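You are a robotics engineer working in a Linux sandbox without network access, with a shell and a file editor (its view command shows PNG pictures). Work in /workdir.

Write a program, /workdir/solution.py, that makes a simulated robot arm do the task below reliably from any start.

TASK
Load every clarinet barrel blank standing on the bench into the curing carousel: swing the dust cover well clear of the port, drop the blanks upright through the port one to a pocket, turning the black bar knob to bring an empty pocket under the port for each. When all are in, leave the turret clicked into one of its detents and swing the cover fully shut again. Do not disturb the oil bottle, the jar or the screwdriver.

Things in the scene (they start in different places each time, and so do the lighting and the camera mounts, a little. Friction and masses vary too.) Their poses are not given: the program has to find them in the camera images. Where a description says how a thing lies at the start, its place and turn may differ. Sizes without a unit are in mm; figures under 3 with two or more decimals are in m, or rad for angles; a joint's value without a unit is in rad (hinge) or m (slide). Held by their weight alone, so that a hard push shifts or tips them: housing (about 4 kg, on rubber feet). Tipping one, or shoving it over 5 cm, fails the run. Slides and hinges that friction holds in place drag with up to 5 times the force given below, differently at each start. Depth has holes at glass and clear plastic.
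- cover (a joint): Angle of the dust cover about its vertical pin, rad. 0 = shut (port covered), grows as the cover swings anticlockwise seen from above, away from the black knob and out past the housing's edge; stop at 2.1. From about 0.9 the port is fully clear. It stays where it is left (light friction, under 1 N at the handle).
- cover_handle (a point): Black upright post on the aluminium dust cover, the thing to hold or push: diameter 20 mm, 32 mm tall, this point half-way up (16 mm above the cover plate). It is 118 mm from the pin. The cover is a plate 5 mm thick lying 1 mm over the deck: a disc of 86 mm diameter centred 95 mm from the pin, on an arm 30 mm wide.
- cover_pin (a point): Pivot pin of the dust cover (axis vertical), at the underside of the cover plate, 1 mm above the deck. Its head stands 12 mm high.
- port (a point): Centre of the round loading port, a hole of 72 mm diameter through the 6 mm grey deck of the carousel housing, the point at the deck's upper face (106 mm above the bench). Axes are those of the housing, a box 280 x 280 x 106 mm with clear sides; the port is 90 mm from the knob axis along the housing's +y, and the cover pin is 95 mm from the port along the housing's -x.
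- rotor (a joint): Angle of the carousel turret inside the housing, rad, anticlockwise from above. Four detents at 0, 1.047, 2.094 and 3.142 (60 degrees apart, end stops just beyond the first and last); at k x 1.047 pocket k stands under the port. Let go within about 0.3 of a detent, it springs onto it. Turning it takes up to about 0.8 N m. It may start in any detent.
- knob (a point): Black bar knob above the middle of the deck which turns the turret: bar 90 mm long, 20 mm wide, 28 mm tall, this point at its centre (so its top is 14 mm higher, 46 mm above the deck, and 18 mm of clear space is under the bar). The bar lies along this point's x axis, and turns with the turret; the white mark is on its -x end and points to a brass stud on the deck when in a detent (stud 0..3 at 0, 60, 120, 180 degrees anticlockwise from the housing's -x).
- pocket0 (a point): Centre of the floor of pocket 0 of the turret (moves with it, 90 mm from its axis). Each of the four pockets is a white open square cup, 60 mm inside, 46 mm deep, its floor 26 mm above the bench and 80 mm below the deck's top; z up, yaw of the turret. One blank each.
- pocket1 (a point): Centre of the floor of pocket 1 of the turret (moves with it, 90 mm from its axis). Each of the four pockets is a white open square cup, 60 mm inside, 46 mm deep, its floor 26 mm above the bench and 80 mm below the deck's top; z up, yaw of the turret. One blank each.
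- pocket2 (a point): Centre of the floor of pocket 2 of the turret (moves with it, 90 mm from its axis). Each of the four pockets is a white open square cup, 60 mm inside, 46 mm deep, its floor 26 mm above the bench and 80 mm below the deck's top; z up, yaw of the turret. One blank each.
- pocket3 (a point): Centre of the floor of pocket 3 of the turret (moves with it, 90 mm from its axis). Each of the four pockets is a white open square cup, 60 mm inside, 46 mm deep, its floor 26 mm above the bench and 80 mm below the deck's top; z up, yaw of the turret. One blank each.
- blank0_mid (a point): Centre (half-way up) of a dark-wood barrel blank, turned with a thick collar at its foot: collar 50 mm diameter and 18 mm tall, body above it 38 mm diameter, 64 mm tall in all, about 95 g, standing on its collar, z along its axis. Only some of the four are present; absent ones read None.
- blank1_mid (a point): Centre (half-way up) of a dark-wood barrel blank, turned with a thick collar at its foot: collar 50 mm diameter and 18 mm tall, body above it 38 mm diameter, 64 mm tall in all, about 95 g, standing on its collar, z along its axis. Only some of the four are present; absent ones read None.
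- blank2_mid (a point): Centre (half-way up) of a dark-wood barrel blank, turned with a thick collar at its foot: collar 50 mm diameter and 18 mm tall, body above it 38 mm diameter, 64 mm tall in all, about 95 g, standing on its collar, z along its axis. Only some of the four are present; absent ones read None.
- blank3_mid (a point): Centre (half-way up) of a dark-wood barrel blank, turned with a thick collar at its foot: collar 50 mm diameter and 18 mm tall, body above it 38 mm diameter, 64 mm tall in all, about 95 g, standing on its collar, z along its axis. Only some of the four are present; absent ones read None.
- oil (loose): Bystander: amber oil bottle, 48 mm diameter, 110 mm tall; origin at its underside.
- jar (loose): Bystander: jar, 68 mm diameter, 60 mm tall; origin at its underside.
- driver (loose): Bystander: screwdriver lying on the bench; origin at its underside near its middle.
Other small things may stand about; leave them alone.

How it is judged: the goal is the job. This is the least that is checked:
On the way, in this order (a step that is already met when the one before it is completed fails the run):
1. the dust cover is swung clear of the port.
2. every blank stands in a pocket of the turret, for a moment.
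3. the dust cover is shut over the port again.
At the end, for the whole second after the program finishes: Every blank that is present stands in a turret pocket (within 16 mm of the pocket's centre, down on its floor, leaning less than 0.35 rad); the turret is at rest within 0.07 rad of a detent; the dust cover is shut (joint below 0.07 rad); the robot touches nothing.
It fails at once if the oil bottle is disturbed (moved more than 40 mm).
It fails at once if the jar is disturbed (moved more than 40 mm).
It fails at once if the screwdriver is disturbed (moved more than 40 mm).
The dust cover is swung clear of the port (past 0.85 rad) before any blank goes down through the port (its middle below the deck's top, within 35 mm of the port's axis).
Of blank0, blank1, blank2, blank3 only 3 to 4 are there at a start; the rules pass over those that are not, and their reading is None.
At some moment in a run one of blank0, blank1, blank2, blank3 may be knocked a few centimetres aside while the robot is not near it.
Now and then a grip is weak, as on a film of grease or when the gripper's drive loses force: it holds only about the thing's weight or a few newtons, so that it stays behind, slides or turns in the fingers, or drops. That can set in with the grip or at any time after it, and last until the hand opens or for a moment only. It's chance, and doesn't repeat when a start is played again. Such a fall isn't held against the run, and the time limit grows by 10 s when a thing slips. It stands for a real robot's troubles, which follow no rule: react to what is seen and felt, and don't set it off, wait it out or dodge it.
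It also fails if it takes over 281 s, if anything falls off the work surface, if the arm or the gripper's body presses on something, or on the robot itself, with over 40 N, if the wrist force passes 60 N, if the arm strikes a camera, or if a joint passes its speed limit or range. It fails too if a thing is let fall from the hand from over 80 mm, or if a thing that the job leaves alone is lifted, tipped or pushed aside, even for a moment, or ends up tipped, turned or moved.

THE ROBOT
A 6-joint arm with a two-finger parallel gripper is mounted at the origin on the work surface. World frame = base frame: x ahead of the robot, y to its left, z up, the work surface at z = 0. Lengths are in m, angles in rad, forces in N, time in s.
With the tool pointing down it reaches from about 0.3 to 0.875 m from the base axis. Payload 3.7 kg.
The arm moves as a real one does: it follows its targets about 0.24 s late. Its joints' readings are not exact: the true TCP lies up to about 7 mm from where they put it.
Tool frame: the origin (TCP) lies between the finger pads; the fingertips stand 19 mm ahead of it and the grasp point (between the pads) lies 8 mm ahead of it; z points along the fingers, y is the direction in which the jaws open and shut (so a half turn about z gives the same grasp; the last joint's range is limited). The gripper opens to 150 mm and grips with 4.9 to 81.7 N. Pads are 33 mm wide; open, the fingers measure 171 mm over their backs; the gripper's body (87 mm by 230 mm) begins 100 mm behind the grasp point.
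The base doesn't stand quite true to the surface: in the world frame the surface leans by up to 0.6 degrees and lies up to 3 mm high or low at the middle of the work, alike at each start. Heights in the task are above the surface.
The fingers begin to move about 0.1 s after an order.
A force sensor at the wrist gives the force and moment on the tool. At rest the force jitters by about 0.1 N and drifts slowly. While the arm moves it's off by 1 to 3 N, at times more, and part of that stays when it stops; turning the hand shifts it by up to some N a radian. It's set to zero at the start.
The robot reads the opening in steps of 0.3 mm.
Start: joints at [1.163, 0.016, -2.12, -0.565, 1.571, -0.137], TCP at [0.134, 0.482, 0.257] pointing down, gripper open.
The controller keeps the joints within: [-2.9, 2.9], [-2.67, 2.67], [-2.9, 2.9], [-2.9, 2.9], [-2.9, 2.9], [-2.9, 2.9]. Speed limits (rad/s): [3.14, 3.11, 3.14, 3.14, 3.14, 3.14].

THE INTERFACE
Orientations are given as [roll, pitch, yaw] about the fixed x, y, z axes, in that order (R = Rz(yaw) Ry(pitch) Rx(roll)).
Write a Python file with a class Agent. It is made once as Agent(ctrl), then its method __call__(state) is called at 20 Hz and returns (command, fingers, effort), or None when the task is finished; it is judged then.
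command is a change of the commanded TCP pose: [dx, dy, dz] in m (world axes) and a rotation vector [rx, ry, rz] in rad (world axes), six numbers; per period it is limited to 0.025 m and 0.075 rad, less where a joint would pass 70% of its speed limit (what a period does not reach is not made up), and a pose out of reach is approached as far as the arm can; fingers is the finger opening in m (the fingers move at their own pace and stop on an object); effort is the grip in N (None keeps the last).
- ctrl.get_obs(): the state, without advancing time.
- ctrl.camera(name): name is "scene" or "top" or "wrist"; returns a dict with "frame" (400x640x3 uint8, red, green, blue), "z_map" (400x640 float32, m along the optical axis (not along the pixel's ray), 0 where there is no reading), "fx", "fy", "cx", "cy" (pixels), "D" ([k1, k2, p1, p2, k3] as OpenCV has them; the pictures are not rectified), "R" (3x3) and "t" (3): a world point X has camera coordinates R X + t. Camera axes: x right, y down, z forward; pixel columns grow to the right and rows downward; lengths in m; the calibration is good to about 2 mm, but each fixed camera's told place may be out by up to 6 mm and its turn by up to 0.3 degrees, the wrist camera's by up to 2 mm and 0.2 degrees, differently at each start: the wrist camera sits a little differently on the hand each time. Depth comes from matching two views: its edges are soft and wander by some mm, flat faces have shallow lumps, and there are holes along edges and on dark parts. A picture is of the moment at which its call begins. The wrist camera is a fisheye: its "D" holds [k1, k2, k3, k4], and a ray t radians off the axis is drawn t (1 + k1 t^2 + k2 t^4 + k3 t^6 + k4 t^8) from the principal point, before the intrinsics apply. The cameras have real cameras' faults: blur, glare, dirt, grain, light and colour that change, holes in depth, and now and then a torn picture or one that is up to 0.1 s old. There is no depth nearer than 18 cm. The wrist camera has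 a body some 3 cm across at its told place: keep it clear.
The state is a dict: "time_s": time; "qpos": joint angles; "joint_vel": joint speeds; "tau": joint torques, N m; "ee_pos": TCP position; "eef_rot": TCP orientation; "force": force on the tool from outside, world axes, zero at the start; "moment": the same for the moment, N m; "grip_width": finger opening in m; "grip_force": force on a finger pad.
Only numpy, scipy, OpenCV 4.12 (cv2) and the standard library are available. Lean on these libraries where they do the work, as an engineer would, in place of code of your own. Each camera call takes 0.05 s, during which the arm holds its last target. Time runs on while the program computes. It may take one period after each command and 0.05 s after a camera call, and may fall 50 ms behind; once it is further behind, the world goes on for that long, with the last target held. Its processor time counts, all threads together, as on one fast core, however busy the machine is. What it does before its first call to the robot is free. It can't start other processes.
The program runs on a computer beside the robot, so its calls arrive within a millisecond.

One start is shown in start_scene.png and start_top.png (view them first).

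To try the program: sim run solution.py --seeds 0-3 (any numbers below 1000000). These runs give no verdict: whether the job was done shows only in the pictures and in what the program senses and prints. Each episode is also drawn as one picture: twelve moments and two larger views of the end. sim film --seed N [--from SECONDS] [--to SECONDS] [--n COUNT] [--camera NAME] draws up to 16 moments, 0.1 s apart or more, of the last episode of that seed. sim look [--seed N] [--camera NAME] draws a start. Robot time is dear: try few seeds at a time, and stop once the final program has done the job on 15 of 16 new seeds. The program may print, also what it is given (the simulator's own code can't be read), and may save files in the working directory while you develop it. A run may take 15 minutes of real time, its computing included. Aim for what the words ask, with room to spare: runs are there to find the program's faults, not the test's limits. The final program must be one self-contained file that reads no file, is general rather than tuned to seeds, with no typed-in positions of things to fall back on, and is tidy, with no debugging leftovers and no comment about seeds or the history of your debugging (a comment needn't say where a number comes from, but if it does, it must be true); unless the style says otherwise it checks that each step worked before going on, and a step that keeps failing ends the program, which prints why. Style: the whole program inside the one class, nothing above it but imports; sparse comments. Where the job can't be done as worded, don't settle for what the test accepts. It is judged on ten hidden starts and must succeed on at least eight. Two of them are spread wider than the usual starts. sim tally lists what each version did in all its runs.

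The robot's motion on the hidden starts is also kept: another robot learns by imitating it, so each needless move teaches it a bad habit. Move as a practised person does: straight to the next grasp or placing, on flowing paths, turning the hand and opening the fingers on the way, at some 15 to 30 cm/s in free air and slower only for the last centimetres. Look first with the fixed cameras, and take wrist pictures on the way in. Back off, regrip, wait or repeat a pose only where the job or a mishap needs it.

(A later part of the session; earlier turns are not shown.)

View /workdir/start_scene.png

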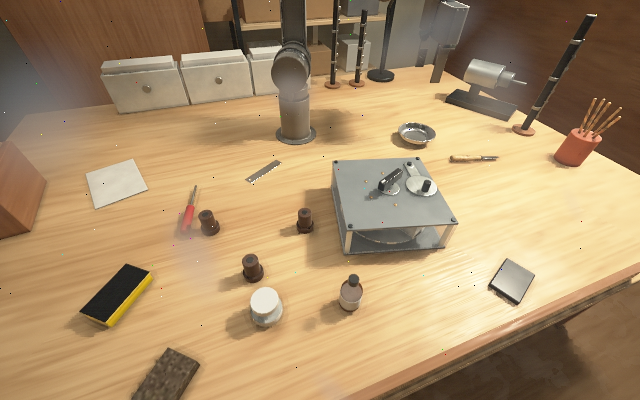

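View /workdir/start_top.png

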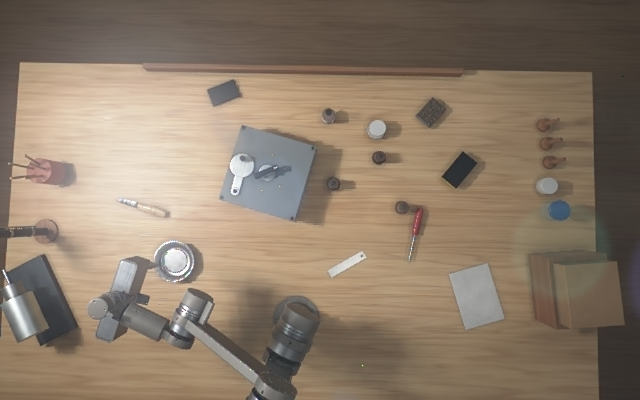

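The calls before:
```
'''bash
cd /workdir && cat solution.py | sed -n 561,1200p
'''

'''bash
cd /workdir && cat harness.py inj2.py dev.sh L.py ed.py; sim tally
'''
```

```text
        goal = aim()
        path, progress, gate = self.route(np.r_[goal, yaw, 0.0], self.way_out, drop, low=self.holding)
        times = self.pace(path, slow=drop)
        self.rest_force = self.state["force"].copy()
        shift, error = np.zeros(3), np.zeros(3)
        clock, tick, waited = 0.0, 0, 0
        while clock < times[-1] or np.linalg.norm(error) > 0.0003:
            # A picture holds the arm for a period, so the steps around it are longer.
            looking = clock <= times[gate] or self.pose[2] > goal[2] + shift[2] + drop / 3 + 0.001
            dt = 1.5 * self.PERIOD if looking else self.PERIOD
            tick += 1
            if looking and tick % 2 == 0:
                pic = self.look("wrist")
                if surprise := self.inspect(pic):
                    raise self.Mishap(surprise)
                if spot:
                    spot(pic)
            error = aim() - goal - shift
            if clock <= times[gate] and np.linalg.norm(aim() - goal) > leeway:
                return False
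            if clock <= times[gate] < clock + dt and not (ready() and np.linalg.norm(error) < 0.004):
                clock, waited = times[gate], waited + 1
                if waited > 20:
                    raise self.Mishap("no clear view of the goal")
            else:
                clock += dt
            shift += 0.5 * error / max(1.0, np.linalg.norm(error) / 0.01)
            pose = self.pose_at(path, times, clock)
            pose[:3] += shift * np.interp(clock, times, progress)
            self.way_out = max(self.way_out - abs(pose[2] - self.pose[2]), 0.0)
            yield self.step(pose, dt)
            self.feel(10.0)
            self.rest_force += 0.1 * (self.state["force"] - self.rest_force)
        return True

    def route(self, goal, lift, drop, low=False):
        """The shortest clear arch with upright ends: its poses, their share of the way, where it comes down."""
        u = np.linspace(0, 1, 50)
        share = u * u * (3 - 2 * u)
        arch = self.pose + share[:, None] * (goal - self.pose)
        if low:
            arch[:, :2] = self.skirt(goal[:2], share)

        solid = self.obstacles()
        gap = cdist(arch[:, :2], solid[:, :2])
        as_close = np.minimum(gap[0], gap[-1]) - 0.003
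        turning = np.minimum(share, 1 - share) * abs(goal[3] - self.pose[3]) > 0.2
        by_fingers = (gap < np.minimum(as_close, 0.058)) | ((gap < 0.048) & turning[:, None])
        by_blank = (gap < np.minimum(as_close, 0.04)) & self.holding
        floor = np.where(by_fingers, solid[:, 2] + self.HANG * by_blank, -1.0).max(axis=1) + 0.014

        # The heights are a cubic Bezier; each end has a straight run and a handle length to choose.
        run, handle = (g.reshape(-1, 1) for g in np.meshgrid(
            [0, 0.008, 0.02, 0.04, 0.06, 0.08, 0.1, 0.13], [0.012, 0.025, 0.045, 0.07, 0.1, 0.14, 0.19, 0.25]))
        rising = (self.pose[2] + lift + run) * (1 - share) + handle * 3 * u * (1 - u) ** 2
        falling = (goal[2] + drop + run) * share + handle * 3 * u * u * (1 - u)
        z = rising[:, None] + falling
        across = np.linalg.norm(np.diff(arch[:, :2], axis=0), axis=1)
        corner = 0.0035 * across.sum() / handle
        cost = np.hypot(np.diff(z), across).sum(axis=2) + (run + corner * (lift > 0)) + (run + corner * (drop > 0)).T
        cost += (2.0 if low else 0.3) * z.max(axis=2) + 100 * np.maximum(floor - z, 0).max(axis=2)
        arch[:, 2] = z[np.unravel_index(cost.argmin(), cost.shape)]

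        head, tail = (np.linspace(a, b, int(np.ceil(abs(a[2] - b[2]) / 0.003 - 1e-3)), endpoint=False)
                      for a, b in ((self.pose, arch[0]), (goal, arch[-1])))
        progress = np.r_[np.zeros(len(head)), share, np.ones(len(tail))]
        return np.vstack([head, arch, tail[::-1]]), progress, len(head) + len(arch) - 1

    def skirt(self, goal, share):
        """A short curve over the bench that carries a blank past the knob and other things, not over them."""
        start = self.pose[:2]
        pulls = np.mgrid[-0.2:0.2:17j, -0.2:0.2:17j].reshape(2, -1).T
        pulls = np.vstack([(start + goal) / 2, goal + pulls])[:, None]
        t = share[:, None]
        curves = (1 - t) ** 2 * start + 2 * t * (1 - t) * pulls + t ** 2 * goal
        solid = self.obstacles()
        height = solid[:, 2] - self.bench_z(solid)
        tall = solid[height > np.where(self.over_deck(solid[:, :2], 0.01), self.DECK + 0.02, 0.04), :2]
        gaps = KDTree(tall).query(curves, distance_upper_bound=0.06)[0]
        keep = np.minimum(0.042, np.minimum(gaps[0, 0], gaps[0, -1]) - 0.001)
        radii = np.linalg.norm(curves, axis=2)
        cost = np.linalg.norm(np.diff(curves, axis=1), axis=2).sum(axis=1) + 0.15 * (gaps < keep).any(axis=1)
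        cost += (radii.min(axis=1) < min(0.33, radii[0].min())) | (radii.max(axis=1) > max(0.8, radii[0].max()))
        return curves[cost.argmin()]

    def obstacles(self):
        """Points on top of everything that stands on the bench."""
        deck = np.mgrid[-self.HALF:self.HALF:25j, -self.HALF:self.HALF:25j].reshape(2, -1).T
        parts = [self.on_housing(deck, self.DECK + 0.004), self.fixtures()]
        parts += [foot + np.c_[self.ring(self.BODY / 2), np.full(16, self.TALL)] for foot in self.blanks]
        return np.vstack(parts)

    def fixtures(self):
        """Points on top of the knob, the cover's handle and pin, and the things to be left alone."""
        if self.rotor is None:
            knob = np.vstack([self.ring(0.046), self.ring(0.02)])
        else:
            knob = self.turned(np.mgrid[-0.045:0.045:10j, -0.01:0.01:2j].reshape(2, -1).T, self.rotor)
        return np.vstack([self.on_housing(knob, self.KNOB_TOP),
                          self.on_housing(self.handle(self.cover) + self.ring(0.01), self.HANDLE_TOP),
                          self.on_housing(self.PIN + self.ring(0.008), self.DECK + 0.013),
                          self.clutter + np.r_[self.offset("scene"), 0]])

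    def wrist_angle(self, point, yaw):
        """The last joint's angle with the hand upright at this point and yaw."""
        return np.arctan2(point[1], point[0]) - np.arcsin(self.SIDE_STEP / np.hypot(point[0], point[1])) - yaw

    def grip_yaws(self, yaw, point, turns):
        """The yaws that give the same grip, and a cost for each that leaves the wrist no room for the turns."""
        options = self.pose[3] + self.wrap(yaw - self.pose[3], np.pi) + np.pi * np.arange(-2, 3)
        over = np.abs(self.wrist_angle(point, options[:, None] + np.r_[0, turns])) > self.WRIST_RANGE
        return options, 100 * over[:, :2].any(axis=1) + 2.0 * over.any(axis=1)

    def nearest_yaw(self, yaw, point, turns):
        options, cost = self.grip_yaws(yaw, point, turns)
        return options[(cost + np.abs(options - self.pose[3])).argmin()]

    def clear_yaw(self, point, opening, then=None):
        """A yaw that keeps the open fingers off their neighbours and lies on the way to the next grip."""
        solid = self.obstacles()
        beside = solid[solid[:, 2] > point[2] + (0.004 if self.holding else -0.012), :2] - point[:2]
        beside = beside[np.linalg.norm(beside, axis=1) < 0.09]
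        options = self.pose[3] + np.arange(-48, 49) * 0.08
        turn = np.abs(options - self.pose[3])
        cost = turn + 0.1 * turn ** 2 + 100 * (np.abs(self.wrist_angle(point, options)) > self.WRIST_RANGE)
        if then is not None:
            later = np.abs(options[:, None] - then[0])
            cost += ((1 + self.holding) * later + then[1] + 0.1 * later ** 2).min(axis=1)
        for i, yaw in enumerate(options):
            outside = np.abs(self.turned(beside, -yaw)) - [0.0165, opening / 2 + 0.012]
            room = np.linalg.norm(np.maximum(outside, 0), axis=1).min(initial=1.0)
            cost[i] += 250 * max(0.0, (0.01 if self.holding else 0.022) - room)
        return options[cost.argmin()]

    # ------------------------------------------------------------------ geometry

    @staticmethod
    def wrap(angle, period=2 * np.pi):
        return (angle + period / 2) % period - period / 2

    @staticmethod
    def turned(xy, angle):
        c, s = np.cos(angle), np.sin(angle)
        return np.asarray(xy) @ np.array([[c, s], [-s, c]])

    @staticmethod
    def ring(radius, count=16):
        angles = np.arange(count) * 2 * np.pi / count
        return radius * np.c_[np.cos(angles), np.sin(angles)]

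    def handle(self, angle):
        return self.PIN + self.HANDLE_RADIUS * np.stack([np.cos(angle), np.sin(angle)], axis=-1)

    def bench_z(self, point, housing=None):
        housing = self.housing if housing is None else housing
        return housing[3] + (point[..., :2] - housing[:2]) @ housing[4:]

    def on_housing(self, xy, height, housing=None):
        """World points from the housing's frame; a housing is [x, y, yaw, bench z, bench slopes]."""
        housing = self.housing if housing is None else housing
        xy = housing[:2] + self.turned(xy, housing[2]) - housing[4:] * (height - self.DECK)
        return np.concatenate([xy, (self.bench_z(xy, housing) + height)[..., None]], axis=-1)

    def over_deck(self, xy, margin=0.0):
        return np.abs(self.turned(xy - self.housing[:2], -self.housing[2])).max(axis=-1) < self.HALF + margin

    # ------------------------------------------------------------------ pictures

    def look(self, name):
        """A picture with its point cloud, the bench's plane and each pixel's height."""
        tool = self.ctrl.get_obs() if name == "wrist" else None
        pic = self.ctrl.camera(name)
        pic["name"] = name
        pic["K"] = np.array([[pic["fx"], 0, pic["cx"]], [0, pic["fy"], pic["cy"]], [0, 0, 1]])
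        pic["eye"] = -pic["R"].T @ pic["t"]
        if name not in self.rays:
            pixels = np.dstack(np.meshgrid(np.arange(640), np.arange(400))).astype(np.float32).reshape(-1, 1, 2)
            undistort = cv2.fisheye.undistortPoints if tool else cv2.undistortPoints
            rays = undistort(pixels, pic["K"], pic["D"]).reshape(400, 640, 2)
            self.rays[name] = np.dstack([rays, np.ones((400, 640), np.float32)])
        depth = cv2.medianBlur(pic["z_map"], 5 if name == "top" else 3)
        colour = pic["frame"].astype(np.float32)
        if tool:
            pic["tool"] = tool["ee_pos"], Rotation.from_euler("xyz", tool["eef_rot"])
            hand = self.hand_mask(pic, tool["grip_width"])
            depth[hand], colour[hand] = 0, np.nan
        depth[depth == 0] = np.nan
        pic["colour"] = colour
        pic["grey"] = cv2.cvtColor(colour, cv2.COLOR_RGB2GRAY)
        pic["xyz"] = cv2.transform(self.rays[name] * cv2.merge([depth] * 3), np.c_[pic["R"].T, pic["eye"]])

        points = pic["xyz"][::6, ::6].reshape(-1, 3).astype(float)
        centre, radius = (pic["eye"][:2], 0.33) if tool else (np.zeros(2), self.REACH)
        points = points[np.linalg.norm(points[:, :2] - centre, axis=1) < radius]
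        level = points[:, 2] - self.DECK * (points[:, 2] > self.DECK / 2)
        basis = np.c_[points[:, :2], np.ones(len(points))]
        plane = np.zeros(3)
        for tolerance in (0.025, 0.008, 0.003 if tool else 0.006):
            flat = np.abs(basis @ plane - level) < tolerance
            if flat.sum() > 30:
                plane = np.linalg.lstsq(basis[flat], level[flat], rcond=None)[0]
        pic["plane"] = plane
        pic["height"] = cv2.transform(pic["xyz"], np.array([[-plane[0], -plane[1], 1, -plane[2]]]))
        return pic

    def hand_mask(self, pic, width):
        mask = np.zeros((400, 640), np.uint8)
        mask[270:] = 1
        origin, turn = pic["tool"]
        for side in (-1, 1):
            corners = [(x, side * (width / 2 + y), z) for x in (-0.017, 0.017)
                       for y, z in ((-0.001, 0.02), (0.011, 0.02), (-0.001, -0.08), (0.016, -0.08))]
            outline = self.project(pic, turn.apply(corners) + origin).round().astype(np.int32)
            cv2.fillConvexPoly(mask, cv2.convexHull(outline), 1)
        return mask > 0

    @staticmethod
    def project(pic, points):
        seen = points.reshape(-1, 3) @ pic["R"].T + pic["t"]
        flat = seen[:, None, :2] / np.maximum(seen[:, None, 2:], 1e-3)
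        return cv2.fisheye.distortPoints(flat, pic["K"], pic["D"]).reshape(points.shape[:-1] + (2,))

    def sample(self, pic, points, layer):
        """What a wrist picture shows towards these world points; NaN where it is blind."""
        pixels = self.project(pic, points).astype(np.float32).reshape(len(points), -1, 2)
        how = cv2.INTER_NEAREST if layer == "height" else cv2.INTER_LINEAR
        values = cv2.remap(pic[layer], pixels, None, how, borderValue=[np.nan] * 3)
        return values.reshape(points.shape[:-1] + pic[layer].shape[2:])

    def edges(self, pic, points, normals, span, darker_inside=True):
        """Distance along each level normal to the strongest edge nearby; NaN where there is none."""
        normals = np.c_[normals, np.zeros(len(normals))]
        out = np.arange(-span - 0.002, span + 0.00201, 0.0005)
        along = np.cross([0, 0, 1], normals)[:, None, None] * np.linspace(-0.0015, 0.0015, 4)[:, None]
        strips = points[:, None, None] + normals[:, None, None] * out[:, None, None] + along
        profile = self.sample(pic, strips, "colour").mean(axis=2)
        change = profile[:, 4:] - profile[:, :-4]
        strength = np.maximum(change.sum(axis=2), 0) if darker_inside else np.abs(change).sum(axis=2)
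        visible = np.isfinite(strength).all(axis=1)
        strength = np.nan_to_num(strength)
        window = strength[:, 2:-2].argmax(axis=1)[:, None] + np.arange(5)
        weight = np.take_along_axis(strength, window, axis=1)
        clear = visible & (weight[:, 2] > 12) & (weight[:, 2] >= weight.max(axis=1))
        weight = weight - weight.min(axis=1, keepdims=True) + 1e-6
        return np.where(clear, (out[window + 2] * weight).sum(axis=1) / weight.sum(axis=1), np.nan)

    @staticmethod
    def fit(basis, offsets):
        """Robust linear least squares: the solution and which rows agree with it."""
        known = np.isfinite(offsets)
        offsets = np.nan_to_num(offsets)
        solution = np.zeros(basis.shape[1])
        for scale in (0.01, 0.003, 0.002, 0.001, 0.001, 0.0006, 0.0006):
            weight = known / (1 + ((basis @ solution - offsets) / scale) ** 2)
            solution = np.linalg.lstsq(basis * weight[:, None], offsets * weight, rcond=1e-3)[0]
        return solution, known & (np.abs(basis @ solution - offsets) < 0.001)

    def record(self, key, value):
        if value is not None:
            self.seen[key].append(value)

    def forget(self, *keys):
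        self.seen.update({key: [] for key in keys})
        self.confirmed -= set(keys)

    def agreed(self, key, tolerance):
        """The median of the latest sightings if most agree, since a picture may be torn or old."""
        latest = np.array(self.seen[key][-5 if key == "housing" else -3:])
        if len(latest) < 2:
< truncated lines 270-388 >
...ic["grey"][max(row - size, 0):row + size, max(column - size, 0):column + size]
            shade = np.nanmedian(pic["grey"][rows[top], columns[top]]) / (np.nanpercentile(surroundings, 75) + 1)
            capped = (np.linalg.norm(taller - centre, axis=1) < 0.02).sum() > 3
            self.note(pic["name"], centre, best, shade, capped)
            if shade < 0.88 and not capped and 0.25 < np.linalg.norm(centre) < self.REACH + 0.02:
                found.append(centre)
        return found

    def note(self, *args):
        pass

    def strangers(self, pic):
        """Points a lying blank's height above bench or deck that belong to nothing known."""
        raised = (pic["height"] > 0.02) & (pic["height"] < self.DECK + 0.075)
        xy, height = pic["xyz"][raised][:, :2] + self.offset(pic["name"]), pic["height"][raised]
        rise = height - self.DECK * self.over_deck(xy, 0.012)
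        new = (rise > 0.02) & (rise < 0.075) & (np.linalg.norm(xy, axis=1) < self.REACH) & (xy[:, 0] > 0.15)
        points = np.c_[xy, pic["xyz"][raised][:, 2]][new]
        points = points[KDTree(self.fixtures()[:, :2]).query(points[:, :2])[0] > 0.008]
        for foot in self.blanks:
            points = points[np.linalg.norm(points[:, :2] - foot[:2], axis=1) > 0.029]
        return points

    def find_fallen(self, pic):
        grid, axis = self.plan_view(self.strangers(pic))
        _, best, _, (j, i) = cv2.minMaxLoc(cv2.boxFilter(grid, cv2.CV_32F, (9, 9)))
        self.note("fallen", pic["name"], axis[[i, j]], best)
        if best < 0.35:
            return None
        xy = axis[[i, j]]
        return np.r_[xy, self.bench_z(xy) + self.DECK * self.over_deck(xy) + 0.022]

    def find_lying(self, expected):
        """Centre and axis (collar to top) of a fallen blank, from its shape in the wrist camera's depth."""
        points = np.vstack([self.strangers(self.look("wrist")) for _ in range(2)])
        centre = expected[:2]
        for _ in range(3):
            close = points[np.linalg.norm(points[:, :2] - centre, axis=1) < 0.05]
            if len(close) < 200:
                return None
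            centre = close[:, :2].mean(axis=0)
        close = close[::len(close) // 200]

        def axis(p):
            return np.array([np.cos(p[3]) * np.cos(p[4]), np.sin(p[3]) * np.cos(p[4]), np.sin(p[4])])

        def distances(p):
            along = (close - p[:3]) @ axis(p)
            radial = np.linalg.norm(close - p[:3] - along[:, None] * axis(p), axis=1)
            body = np.maximum(radial - self.BODY / 2, np.abs(along) - self.TALL / 2)
            collar = np.maximum(radial - self.COLLAR / 2,
                                np.abs(along + (self.TALL - self.COLLAR_TALL) / 2) - self.COLLAR_TALL / 2)
            return np.minimum(body, collar)

        best = min((least_squares(distances, np.r_[centre, expected[2], heading, -0.13], loss="soft_l1", f_scale=0.001,
                                  x_scale=[0.01, 0.01, 0.01, 0.3, 0.3], max_nfev=20)
                    for heading in np.arange(8) * np.pi / 4), key=lambda result: result.cost)
        self.note("lying", best.x, np.median(np.abs(best.fun)))
        return (best.x[:3], axis(best.x)) if np.median(np.abs(best.fun)) < 0.0015 else None

    # ------------------------------------------------------------------ close up

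    def inspect(self, pic, still=False):
        """Refine the housing's pose and check cover, knob and port; says what is not as believed."""
        if np.linalg.norm(pic["eye"][:2] - self.housing[:2]) > 0.3:
            return None
        housing = self.find_housing(pic)
        self.record("housing", housing)
        if (settled := self.agreed("housing", 0.004)) is not None:
            self.housing = settled
        # A picture taken on the move may be old, so it counts only where the housing was found in it.
        if housing is None and still and "housing" in self.confirmed:
            housing = self.housing
        if housing is not None:
            self.record("cover", self.find_cover(pic, housing))
            self.record("rotor", self.find_rotor(pic, housing))
            self.record("port", self.find_port(pic, housing))
        elif self.find_port(pic, self.housing) == self.SEATED:
            self.record("port", self.SEATED)

        surprise = None
        if (cover := self.agreed("cover", 0.04)) is not None:
            if abs(cover - self.cover) > 0.24 and self.cover > 0:
                surprise = "the cover is not where it was put"
            self.cover = float(cover)
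        if (rotor := self.agreed("rotor", 0.04)) is not None:
            if self.rotor is not None and abs(rotor - self.rotor) > 0.1:
                surprise = "the knob is not where it was put"
            self.rotor = float(np.median([r for r in self.seen["rotor"][-15:] if abs(r - rotor) < 0.06]))
        port, pocket = self.agreed("port", 0.5), self.pocket()
        if port is not None and pocket is not None and "rotor" in self.confirmed:
            if port == self.BLOCKED and not self.blocked:
                surprise = "something blocks the port"
            elif (port == self.SEATED) != (pocket in self.full):
                surprise = "the pocket's content is not as expected"
                face = self.in_port(pic, self.SEATED_TOP - 0.004, self.SEATED_TOP + 0.004)
                if port == self.SEATED and len(face) and face.var(axis=0).sum() > 0.0155 ** 2:
                    raise self.GiveUp("a dropped blank stands collar up in its pocket, out of the fingers' reach")
            self.port_in_doubt, self.blocked = False, port == self.BLOCKED
            self.full = self.full | {pocket} if port == self.SEATED else self.full - {pocket}
        return surprise

    def find_housing(self, pic):
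        housing = self.housing.copy()
        housing[3:] = pic["plane"] @ [housing[0], housing[1], 1], *pic["plane"][:2]

        # Depth places the square roughly.
        cell, slack = 0.004, 8
        grid = np.dstack(np.mgrid[-35 - slack:36 + slack, -35 - slack:36 + slack]) * cell
        rise = self.sample(pic, self.on_housing(grid, self.DECK, housing), "height") - self.DECK
        evidence = (np.abs(rise) < 0.008).astype(np.float32) - (rise < -0.02)
        if (evidence > 0).sum() < 400:
            return None
        score = cv2.matchTemplate(evidence, np.ones((71, 71), np.float32), cv2.TM_CCORR)
        shifts = np.dstack(np.mgrid[-slack:slack + 1, -slack:slack + 1])
        best = (score - 3 * np.linalg.norm(shifts, axis=2)).argmax()
        housing[:2] += self.turned(shifts.reshape(-1, 2)[best] * cell, housing[2])

        # The colour edges place it finely, where no side wall shows below them.
        normals = np.repeat(self.ring(1.0, 4), 26, axis=0)
        along = np.tile(np.linspace(-0.128, 0.128, 26), 4)
        outline = (self.HALF - self.EDGE_BIAS) * normals + along[:, None] * self.turned(normals, np.pi / 2)
        for span in (0.008, 0.003):
            outward = self.turned(normals, housing[2])
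            offsets = self.edges(pic, self.on_housing(outline, self.DECK, housing), outward, span, darker_inside=False)
            offsets[outward @ (pic["eye"][:2] - housing[:2]) > self.HALF - 0.012] = np.nan
            change, good = self.fit(np.c_[outward, -along / self.HALF], offsets)
            housing[:3] += change / [1, 1, self.HALF]
        self.note("housing", housing, good.reshape(4, 26).sum(axis=1))
        return housing if good.reshape(2, 2, 26).sum(axis=(0, 2)).min() >= 7 else None

    def support(self, pic, faces, height, housing):
        """How well the depth, or darkness where there is none, agrees with each candidate black face."""
        points = self.on_housing(faces, height, housing)
        heights, grey = self.sample(pic, points, "height"), self.sample(pic, points, "grey")
        dark = np.isnan(heights) & (grey < 0.55 * np.percentile(np.nan_to_num(grey), 85))
        return ((np.abs(heights - height) < 0.005) + 0.5 * dark - (heights < height - 0.015)).mean(axis=1)

    def find_cover(self, pic, housing):
        angles = np.arange(-0.12, 2.2, 0.008)
        top = np.vstack([self.ring(0.008, 12), self.ring(0.004, 6)])
        score = self.support(pic, self.handle(angles)[:, None] + top, self.HANDLE_TOP, housing)
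        if score.max() < 0.4:
            return None
        best = (score > 0.7 * score.max()) & (np.abs(angles - angles[score.argmax()]) < 0.1)
        centre = self.on_housing(self.handle(angles[best].mean()), self.HANDLE_TOP, housing)

        normals = self.ring(1.0, 24)
        offsets = self.edges(pic, centre + np.c_[0.0091 * normals, np.zeros(24)], normals, 0.004)
        offsets[normals @ (pic["eye"] - centre)[:2] > 0.025] = np.nan
        change, good = self.fit(normals, offsets)
        arm = self.turned(centre[:2] + change - housing[:2], -housing[2]) - self.PIN
        self.note("cover", angles[best].mean(), score.max(), np.arctan2(arm[1], arm[0]), np.linalg.norm(arm), good.sum())
        if good.sum() >= 8 and abs(np.linalg.norm(arm) - self.HANDLE_RADIUS) < 0.003:
            return np.arctan2(arm[1], arm[0])
        return angles[best].mean() if score.max() > 0.9 else None

    def find_rotor(self, pic, housing):
        angles = np.arange(0, np.pi, 0.04)
        bar = np.stack(np.meshgrid(np.r_[-0.04:-0.019:0.005, 0.02:0.041:0.005], [-0.007, 0, 0.007]), -1).reshape(-1, 2)
        score = self.support(pic, np.array([self.turned(bar, angle) for angle in angles]), self.KNOB_TOP, housing)
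        if score.max() < 0.3:
            return None
        angle = np.angle(np.maximum(score - 0.7 * score.max(), 0) @ np.exp(2j * angles)) / 2

        along, side = np.tile(np.linspace(-0.04, 0.04, 17), 2), np.repeat([-1.0, 1.0], 17)
        outward = self.turned(np.c_[0 * side, side], housing[2] + angle)
        points = self.on_housing(self.turned(np.c_[along, 0.0095 * side], angle), self.KNOB_TOP, housing)
        offsets = self.edges(pic, points, outward, 0.004)
        offsets[((pic["eye"] - points)[:, :2] * outward).sum(axis=1) > 0.012] = np.nan
        (aside, skew), good = self.fit(np.c_[side, side * along / 0.04], offsets)
        self.note("bar", angle, aside, skew / 0.04, good.sum())
        if good.sum() < 12 or np.ptp(along[good]) < 0.055:
            return None
        angle = self.wrap(angle + skew / 0.04, np.pi)
        if abs(angle) > 0.3:
            return angle % np.pi
        if self.rotor is not None and abs(self.wrap(self.rotor, np.pi)) < 1.1:
            return angle + np.pi * (self.rotor > np.pi / 2)

        # At the first and last detent only the white mark tells the bar's ends apart.
        patch = np.mgrid[0.034:0.04:3j, -0.0012:0.0012:3j].reshape(2, -1).T
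        spots = self.turned(np.array([-patch, patch, patch * [0.4, 1]]) + [0, aside], angle)
        first, last, black = self.sample(pic, self.on_housing(spots, self.KNOB_TOP, housing), "grey").mean(axis=1)
        self.note("mark", first, last, black)
        for turns, white, other in ((0, first, last), (1, last, first)):
            if white > 1.2 * black + 15 and other < (white + black) / 2:
                return angle + turns * np.pi
        return None

    def find_port(self, pic, housing):
        if self.holding or self.cover < 1.0:
            return None
        port = self.on_housing(self.PORT, self.DECK, housing)
        if np.linalg.norm(pic["eye"][:2] - port[:2]) > 0.8 * (pic["eye"][2] - port[2]):
            return None
        disc = self.PORT + np.vstack([self.ring(0.004, 6), self.ring(0.008, 12), self.ring(0.012, 18)])
        heights = self.sample(pic, self.on_housing(disc, self.SEATED_TOP, housing), "height")
        shares = np.array([heights < self.SEATED_TOP - 0.012, np.abs(heights - self.SEATED_TOP) < 0.006,
                           heights > self.SEATED_TOP + 0.008]).mean(axis=1)
        self.note("port", shares)
        if shares[2] > 0.15 or len(self.in_port(pic, self.DECK + 0.012, self.DECK + 0.07)) > 200:
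            return self.BLOCKED
        return int(shares.argmax()) if shares.max() > max(0.3, 0.75 * shares.sum()) else None

    def in_port(self, pic, low, high):
        """The xy of what is seen inside the port's circle between two heights."""
        points = pic["xyz"][(pic["height"] > low) & (pic["height"] < high)][:, :2]
        return points[np.linalg.norm(points - self.on_housing(self.PORT, self.DECK)[:2], axis=1) < 0.033]

    def find_outline(self, pic, foot):
        """A standing blank's foot, from the far rim of its top and the near rim of its collar."""
        toward = pic["eye"][:2] - foot[:2]
        angles = np.r_[np.linspace(-1.4, 1.4, 25), np.pi + np.linspace(-1.3, 1.3, 25)]
        normals = self.turned(np.c_[np.cos(angles), np.sin(angles)], np.arctan2(toward[1], toward[0]))
        far = np.arange(50) >= 25
        radius = np.where(far, self.BODY, self.COLLAR) / 2 - self.EDGE_BIAS
        rims = np.c_[normals * radius[:, None], np.zeros(50)] + np.outer(far * self.TALL, np.r_[-pic["plane"][:2], 1])
        # The collar's glossy wall may pass for the bench, so its rim is free to lie nearer or farther.
        basis = np.c_[normals, ~far * np.cos(angles)]
        for span in (0.007, 0.0045):
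            change, good = self.fit(basis, self.edges(pic, foot + rims, normals, span))
            foot = foot + np.r_[change[:2], 0]
        self.note("collar", foot, good[~far].sum(), good[far].sum(), change[2])
        return foot if min(good[far].sum(), good[~far].sum()) >= 8 and -0.0075 < change[2] < 0.003 else None

    def find_blank(self, pic, expected):
        """The foot of the blank at or near the expected place: roughly by depth, and by its outline."""
        if np.linalg.norm(pic["tool"][0][:2] - expected[:2]) > 0.2:
            return None, None
        base = self.DECK * self.over_deck(expected[:2])
        tops = [xy for xy in self.find_standing(pic, base) if np.linalg.norm(xy - expected[:2]) < 0.1
                and all(np.linalg.norm(xy - b[:2]) > 0.03 for b in self.blanks)]
        xy = min(tops, key=lambda xy: np.linalg.norm(xy - expected[:2]), default=expected[:2])
        rough = np.r_[xy, pic["plane"] @ [xy[0], xy[1], 1] + base]
        foot = self.find_outline(pic, rough)
        self.note("blank", rough, len(tops), foot)
        return rough if tops else None, foot

    def find_held(self, pic):
        """How far the held blank's foot is from the hand's axis, in the hand's yaw frame."""
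        origin, turn = pic["tool"]
        nominal = origin + turn.apply([0, 0, self.TIP + self.HANG])
        # Only against the bench does the collar stand out clearly.
        ray = nominal - pic["eye"]
        behind = nominal + np.outer(np.linspace(0, 1, 4), ray * nominal[2] / -ray[2])
        if self.over_deck(behind[:, :2], 0.035).any():
            return None
        foot = self.find_outline(pic, nominal)
        held = None if foot is None else self.turned((foot - nominal)[:2], -turn.as_euler("xyz")[2])
        self.note("held", held)
        return held
```

```text


Base=Agent
import pickle, time, os, traceback
class Tap:
    def __init__(s,c): s.c=c; s.pics=[]; s.st=None
    def get_obs(s): s.st=s.c.get_obs(); return s.st
    def camera(s,n):
        p=s.c.camera(n); s.pics.append((n,s.st,dict(p))); return p
class Agent(Base):
    def __init__(s,c):
        s.tap=Tap(c); s.log=[]; s.notes=[]; s.ev=[]
        super().__init__(s.tap)
    def note(s,*a): s.notes.append((len(s.tap.pics)-1,s.state['time_s'],[np.array(x) if isinstance(x,np.ndarray) else x for x in a]))
    def next_step(s):
        st=super().next_step()
        s.ev.append((s.state['time_s'],st and st.__name__,s.to_load,s.cover,s.rotor,s.housing.copy()))
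        return st
    def __call__(s,st):
        s.tap.st=st
        try: r=super().__call__(st)
        except Exception:
            print(traceback.format_exc()); r=None
        if r is None:
            for n in('scene','top','wrist'): s.tap.get_obs(); s.tap.camera(n)
            for n,_,p in s.tap.pics: p['z_map']=p['z_map'].astype(np.float16) if n=='wrist' else p['z_map']
            h=s.ev[0][5] if s.ev else [0,0]
            name='/workdir/logs/r_%d_%d_%d.pkl'%(time.time()%1e6,h[0]*1000,h[1]*1000)
            pickle.dump(dict(log=s.log,notes=s.notes,ev=s.ev,n=len(s.tap.pics)),open(name,'wb')); [pickle.dump(s.tap.pics[i:i+25],open(name+'.%03d'%(i//25),'wb')) for i in range(0,len(s.tap.pics),25)]; print(name, ' '.join('%s@%.1f'%((e[1] or 'end')[:4],e[0]) for e in s.ev))
        else: s.log.append(dict(st=st,pose=s.pose.copy(),op=s.opening,hold=s.holding,rest=s.rest_force.copy(),housing=s.housing.copy(),rotor=s.rotor,cover=s.cover,npic=len(s.tap.pics),blanks=list(s.blanks),full=set(s.full)))
        return r

H=Agent
class Agent(H):
    # lays the first two blanks on their sides on the bench, drops the cover handle once
    n=0;c=0
    def __call__(s,st):
        r=super().__call__(st)
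        if r is None: return r
        if s.c==0 and s.gripped==.02 and s.effort==8 and s.pose[3]-s.housing[2]>.55: s.c=1
        if 0<s.c<5: s.c+=1; return r[0],.05,r[2]
        return r
    def insert(s,then):
        if s.n<2 and len(s.full)==s.n:
            s.n+=1
            g=np.r_[s.pose[:2],s.pose[2]+.05,s.pose[3],-.8 if s.n==1 else .8]
            yield from s.hop(g)
            s.opening=.06
            yield from s.wait(.4)
            raise s.Mishap('injected')
        yield from super().insert(then)
#!/bin/bash
# usage: dev.sh seeds [extra-file]
cat solution.py harness.py $2 > dev.py; sim run dev.py --seeds $1
import pickle,glob,sys,cv2,numpy as np
np.set_printoptions(precision=4,suppress=True,linewidth=220)
def runs(): return sorted(glob.glob('logs/r_*.pkl'))
def get(f,pics=False):
    d=pickle.load(open(f,'rb'))
    if pics:
        d['pics']=sum((pickle.load(open(g,'rb')) for g in sorted(glob.glob(f+'.*'))),[])
        for _,_,p in d['pics']: p['z_map']=p['z_map'].astype(np.float32)
    return d
def fmt(x): return x if isinstance(x,str) or x is None else np.round(np.asarray(x)*1.0,4)
def notes(d,keys,t0=0,t1=999):
    for i,t,a in d['notes']:
        if a[0] in keys and t0<=t<=t1: print(i,round(t,2),*map(fmt,a))
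def trace(d,t0=0,t1=999,k=1):
    for l in d['log'][::k]:
        st=l['st']
        if t0<=st['time_s']<=t1: print('%.2f'%st['time_s'],l['pose'].round(3),((st['ee_pos']-[0,0,.019]-l['pose'][:3])*1000).round(1),st['force'].round(1),round(st['moment'][2],2),'w %.1f/%.0f f %.0f'%(st['grip_width']*1000,l['op']*1000,st['grip_force']))
def sheet(d,idx,name='a',crop=None,cols=3,z=1):
    ims=[]
    for i in idx:
        n,st,p=d['pics'][i];im=p['frame'][:,:,::-1].copy()
        if crop: im=cv2.resize(im[crop[0]:crop[1],crop[2]:crop[3]],None,fx=z,fy=z,interpolation=2)
        cv2.putText(im,'%d %.1f'%(i,st['time_s']),(5,15),0,.5,(0,255,0));ims.append(im)
    while len(ims)%cols: ims.append(ims[0]*0)
    cv2.imwrite('pics/%s.png'%name,np.vstack([np.hstack(ims[i:i+cols]) for i in range(0,len(ims),cols)]))
def plot(d,name='b'):
    L=d['log'];t=np.array([l['st']['time_s'] for l in L]);P=np.array([l['st']['ee_pos'] for l in L])
    v=np.r_[0,np.linalg.norm(np.diff(P,axis=0),axis=1)/np.diff(t)]
    S=[('speed',[v],0,.4),('z',[P[:,2]],0,.35),('q6',[[l['st']['qpos'][5] for l in L]],-3,3),('F',np.array([l['st']['force'] for l in L]).T,-25,25),('Mz',[[l['st']['moment'][2] for l in L]],-2,2),('w',[[l['st']['grip_width'] for l in L]],0,.1)]
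    im=np.full((len(S)*150,1900,3),255,np.uint8)
    for s in range(0,int(t[-1])+1,2): x=int(s/t[-1]*1890);cv2.line(im,(x,0),(x,900),(225,)*3);cv2.putText(im,str(s),(x,895),0,.4,0)
    for k,(n,ys,lo,hi) in enumerate(S):
        cv2.putText(im,'%s %g..%g'%(n,lo,hi),(3,k*150+14),0,.5,0);cv2.line(im,(0,k*150),(1900,k*150),(150,)*3)
        for y,c in zip(ys,((0,0,220),(0,150,0),(220,0,0))): cv2.polylines(im,[np.c_[t/t[-1]*1890,k*150+150-(np.clip(y,lo,hi)-lo)/(hi-lo)*150].astype(np.int32)],False,c,1,16)
    cv2.imwrite('pics/%s.png'%name,im)
s=open('solution.py').read()
def rep(a,b):
    global s
    assert s.count(a)==1,(s.count(a),a)
    s=s.replace(a,b)
def between(a,b,new):
    global s
    assert s.count(a)==1,(s.count(a),a)
    i=s.index(a);j=s.index(b,i);s=s[:i]+new+s[j:]
def save(): open('solution.py','w').write(s)
version 1, cap.py: 12 runs, on seeds 0-11; peak wrist force 0 N, highest fall 0 mm, largest shift of a thing to be left alone 0 mm
version 2, ex1.py: 1 runs, on seeds 0; peak wrist force 36 N, highest fall 0 mm, largest shift of a thing to be left alone 0 mm
version 3, dev.py: 1 runs, on seeds 0; peak wrist force 21 N, highest fall 22 mm, largest shift of a thing to be left alone 0 mm
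version 4, dev.py: 1 runs, on seeds 0; peak wrist force 22 N, highest fall 20 mm, largest shift of a thing to be left alone 0 mm
version 5, dev.py: 2 runs, on seeds 0-1; peak wrist force 22 N, highest fall 21 mm, largest shift of a thing to be left alone 0 mm
version 6, dev.py: 1 runs, on seeds 2; peak wrist force 25 N, highest fall 102 mm, largest shift of a thing to be left alone 0 mm
version 7, dev.py: 1 runs, on seeds 3; peak wrist force 43 N, highest fall 44 mm, largest shift of a thing to be left alone 0 mm
version 8, dev.py: 1 runs, on seeds 3; peak wrist force 24 N, highest fall 44 mm, largest shift of a thing to be left alone 0 mm
version 9, dev.py: 4 runs, on seeds 4-7; peak wrist force 21 N, highest fall 21 mm, largest shift of a thing to be left alone 0 mm
version 10, dev.py: 1 runs, on seeds 8; peak wrist force 10 N, highest fall 18 mm, largest shift of a thing to be left alone 0 mm
version 11, dev.py: 2 runs, on seeds 9-10; peak wrist force 25 N, highest fall 36 mm, largest shift of a thing to be left alone 0 mm
The program as it stands hasn't run.
```

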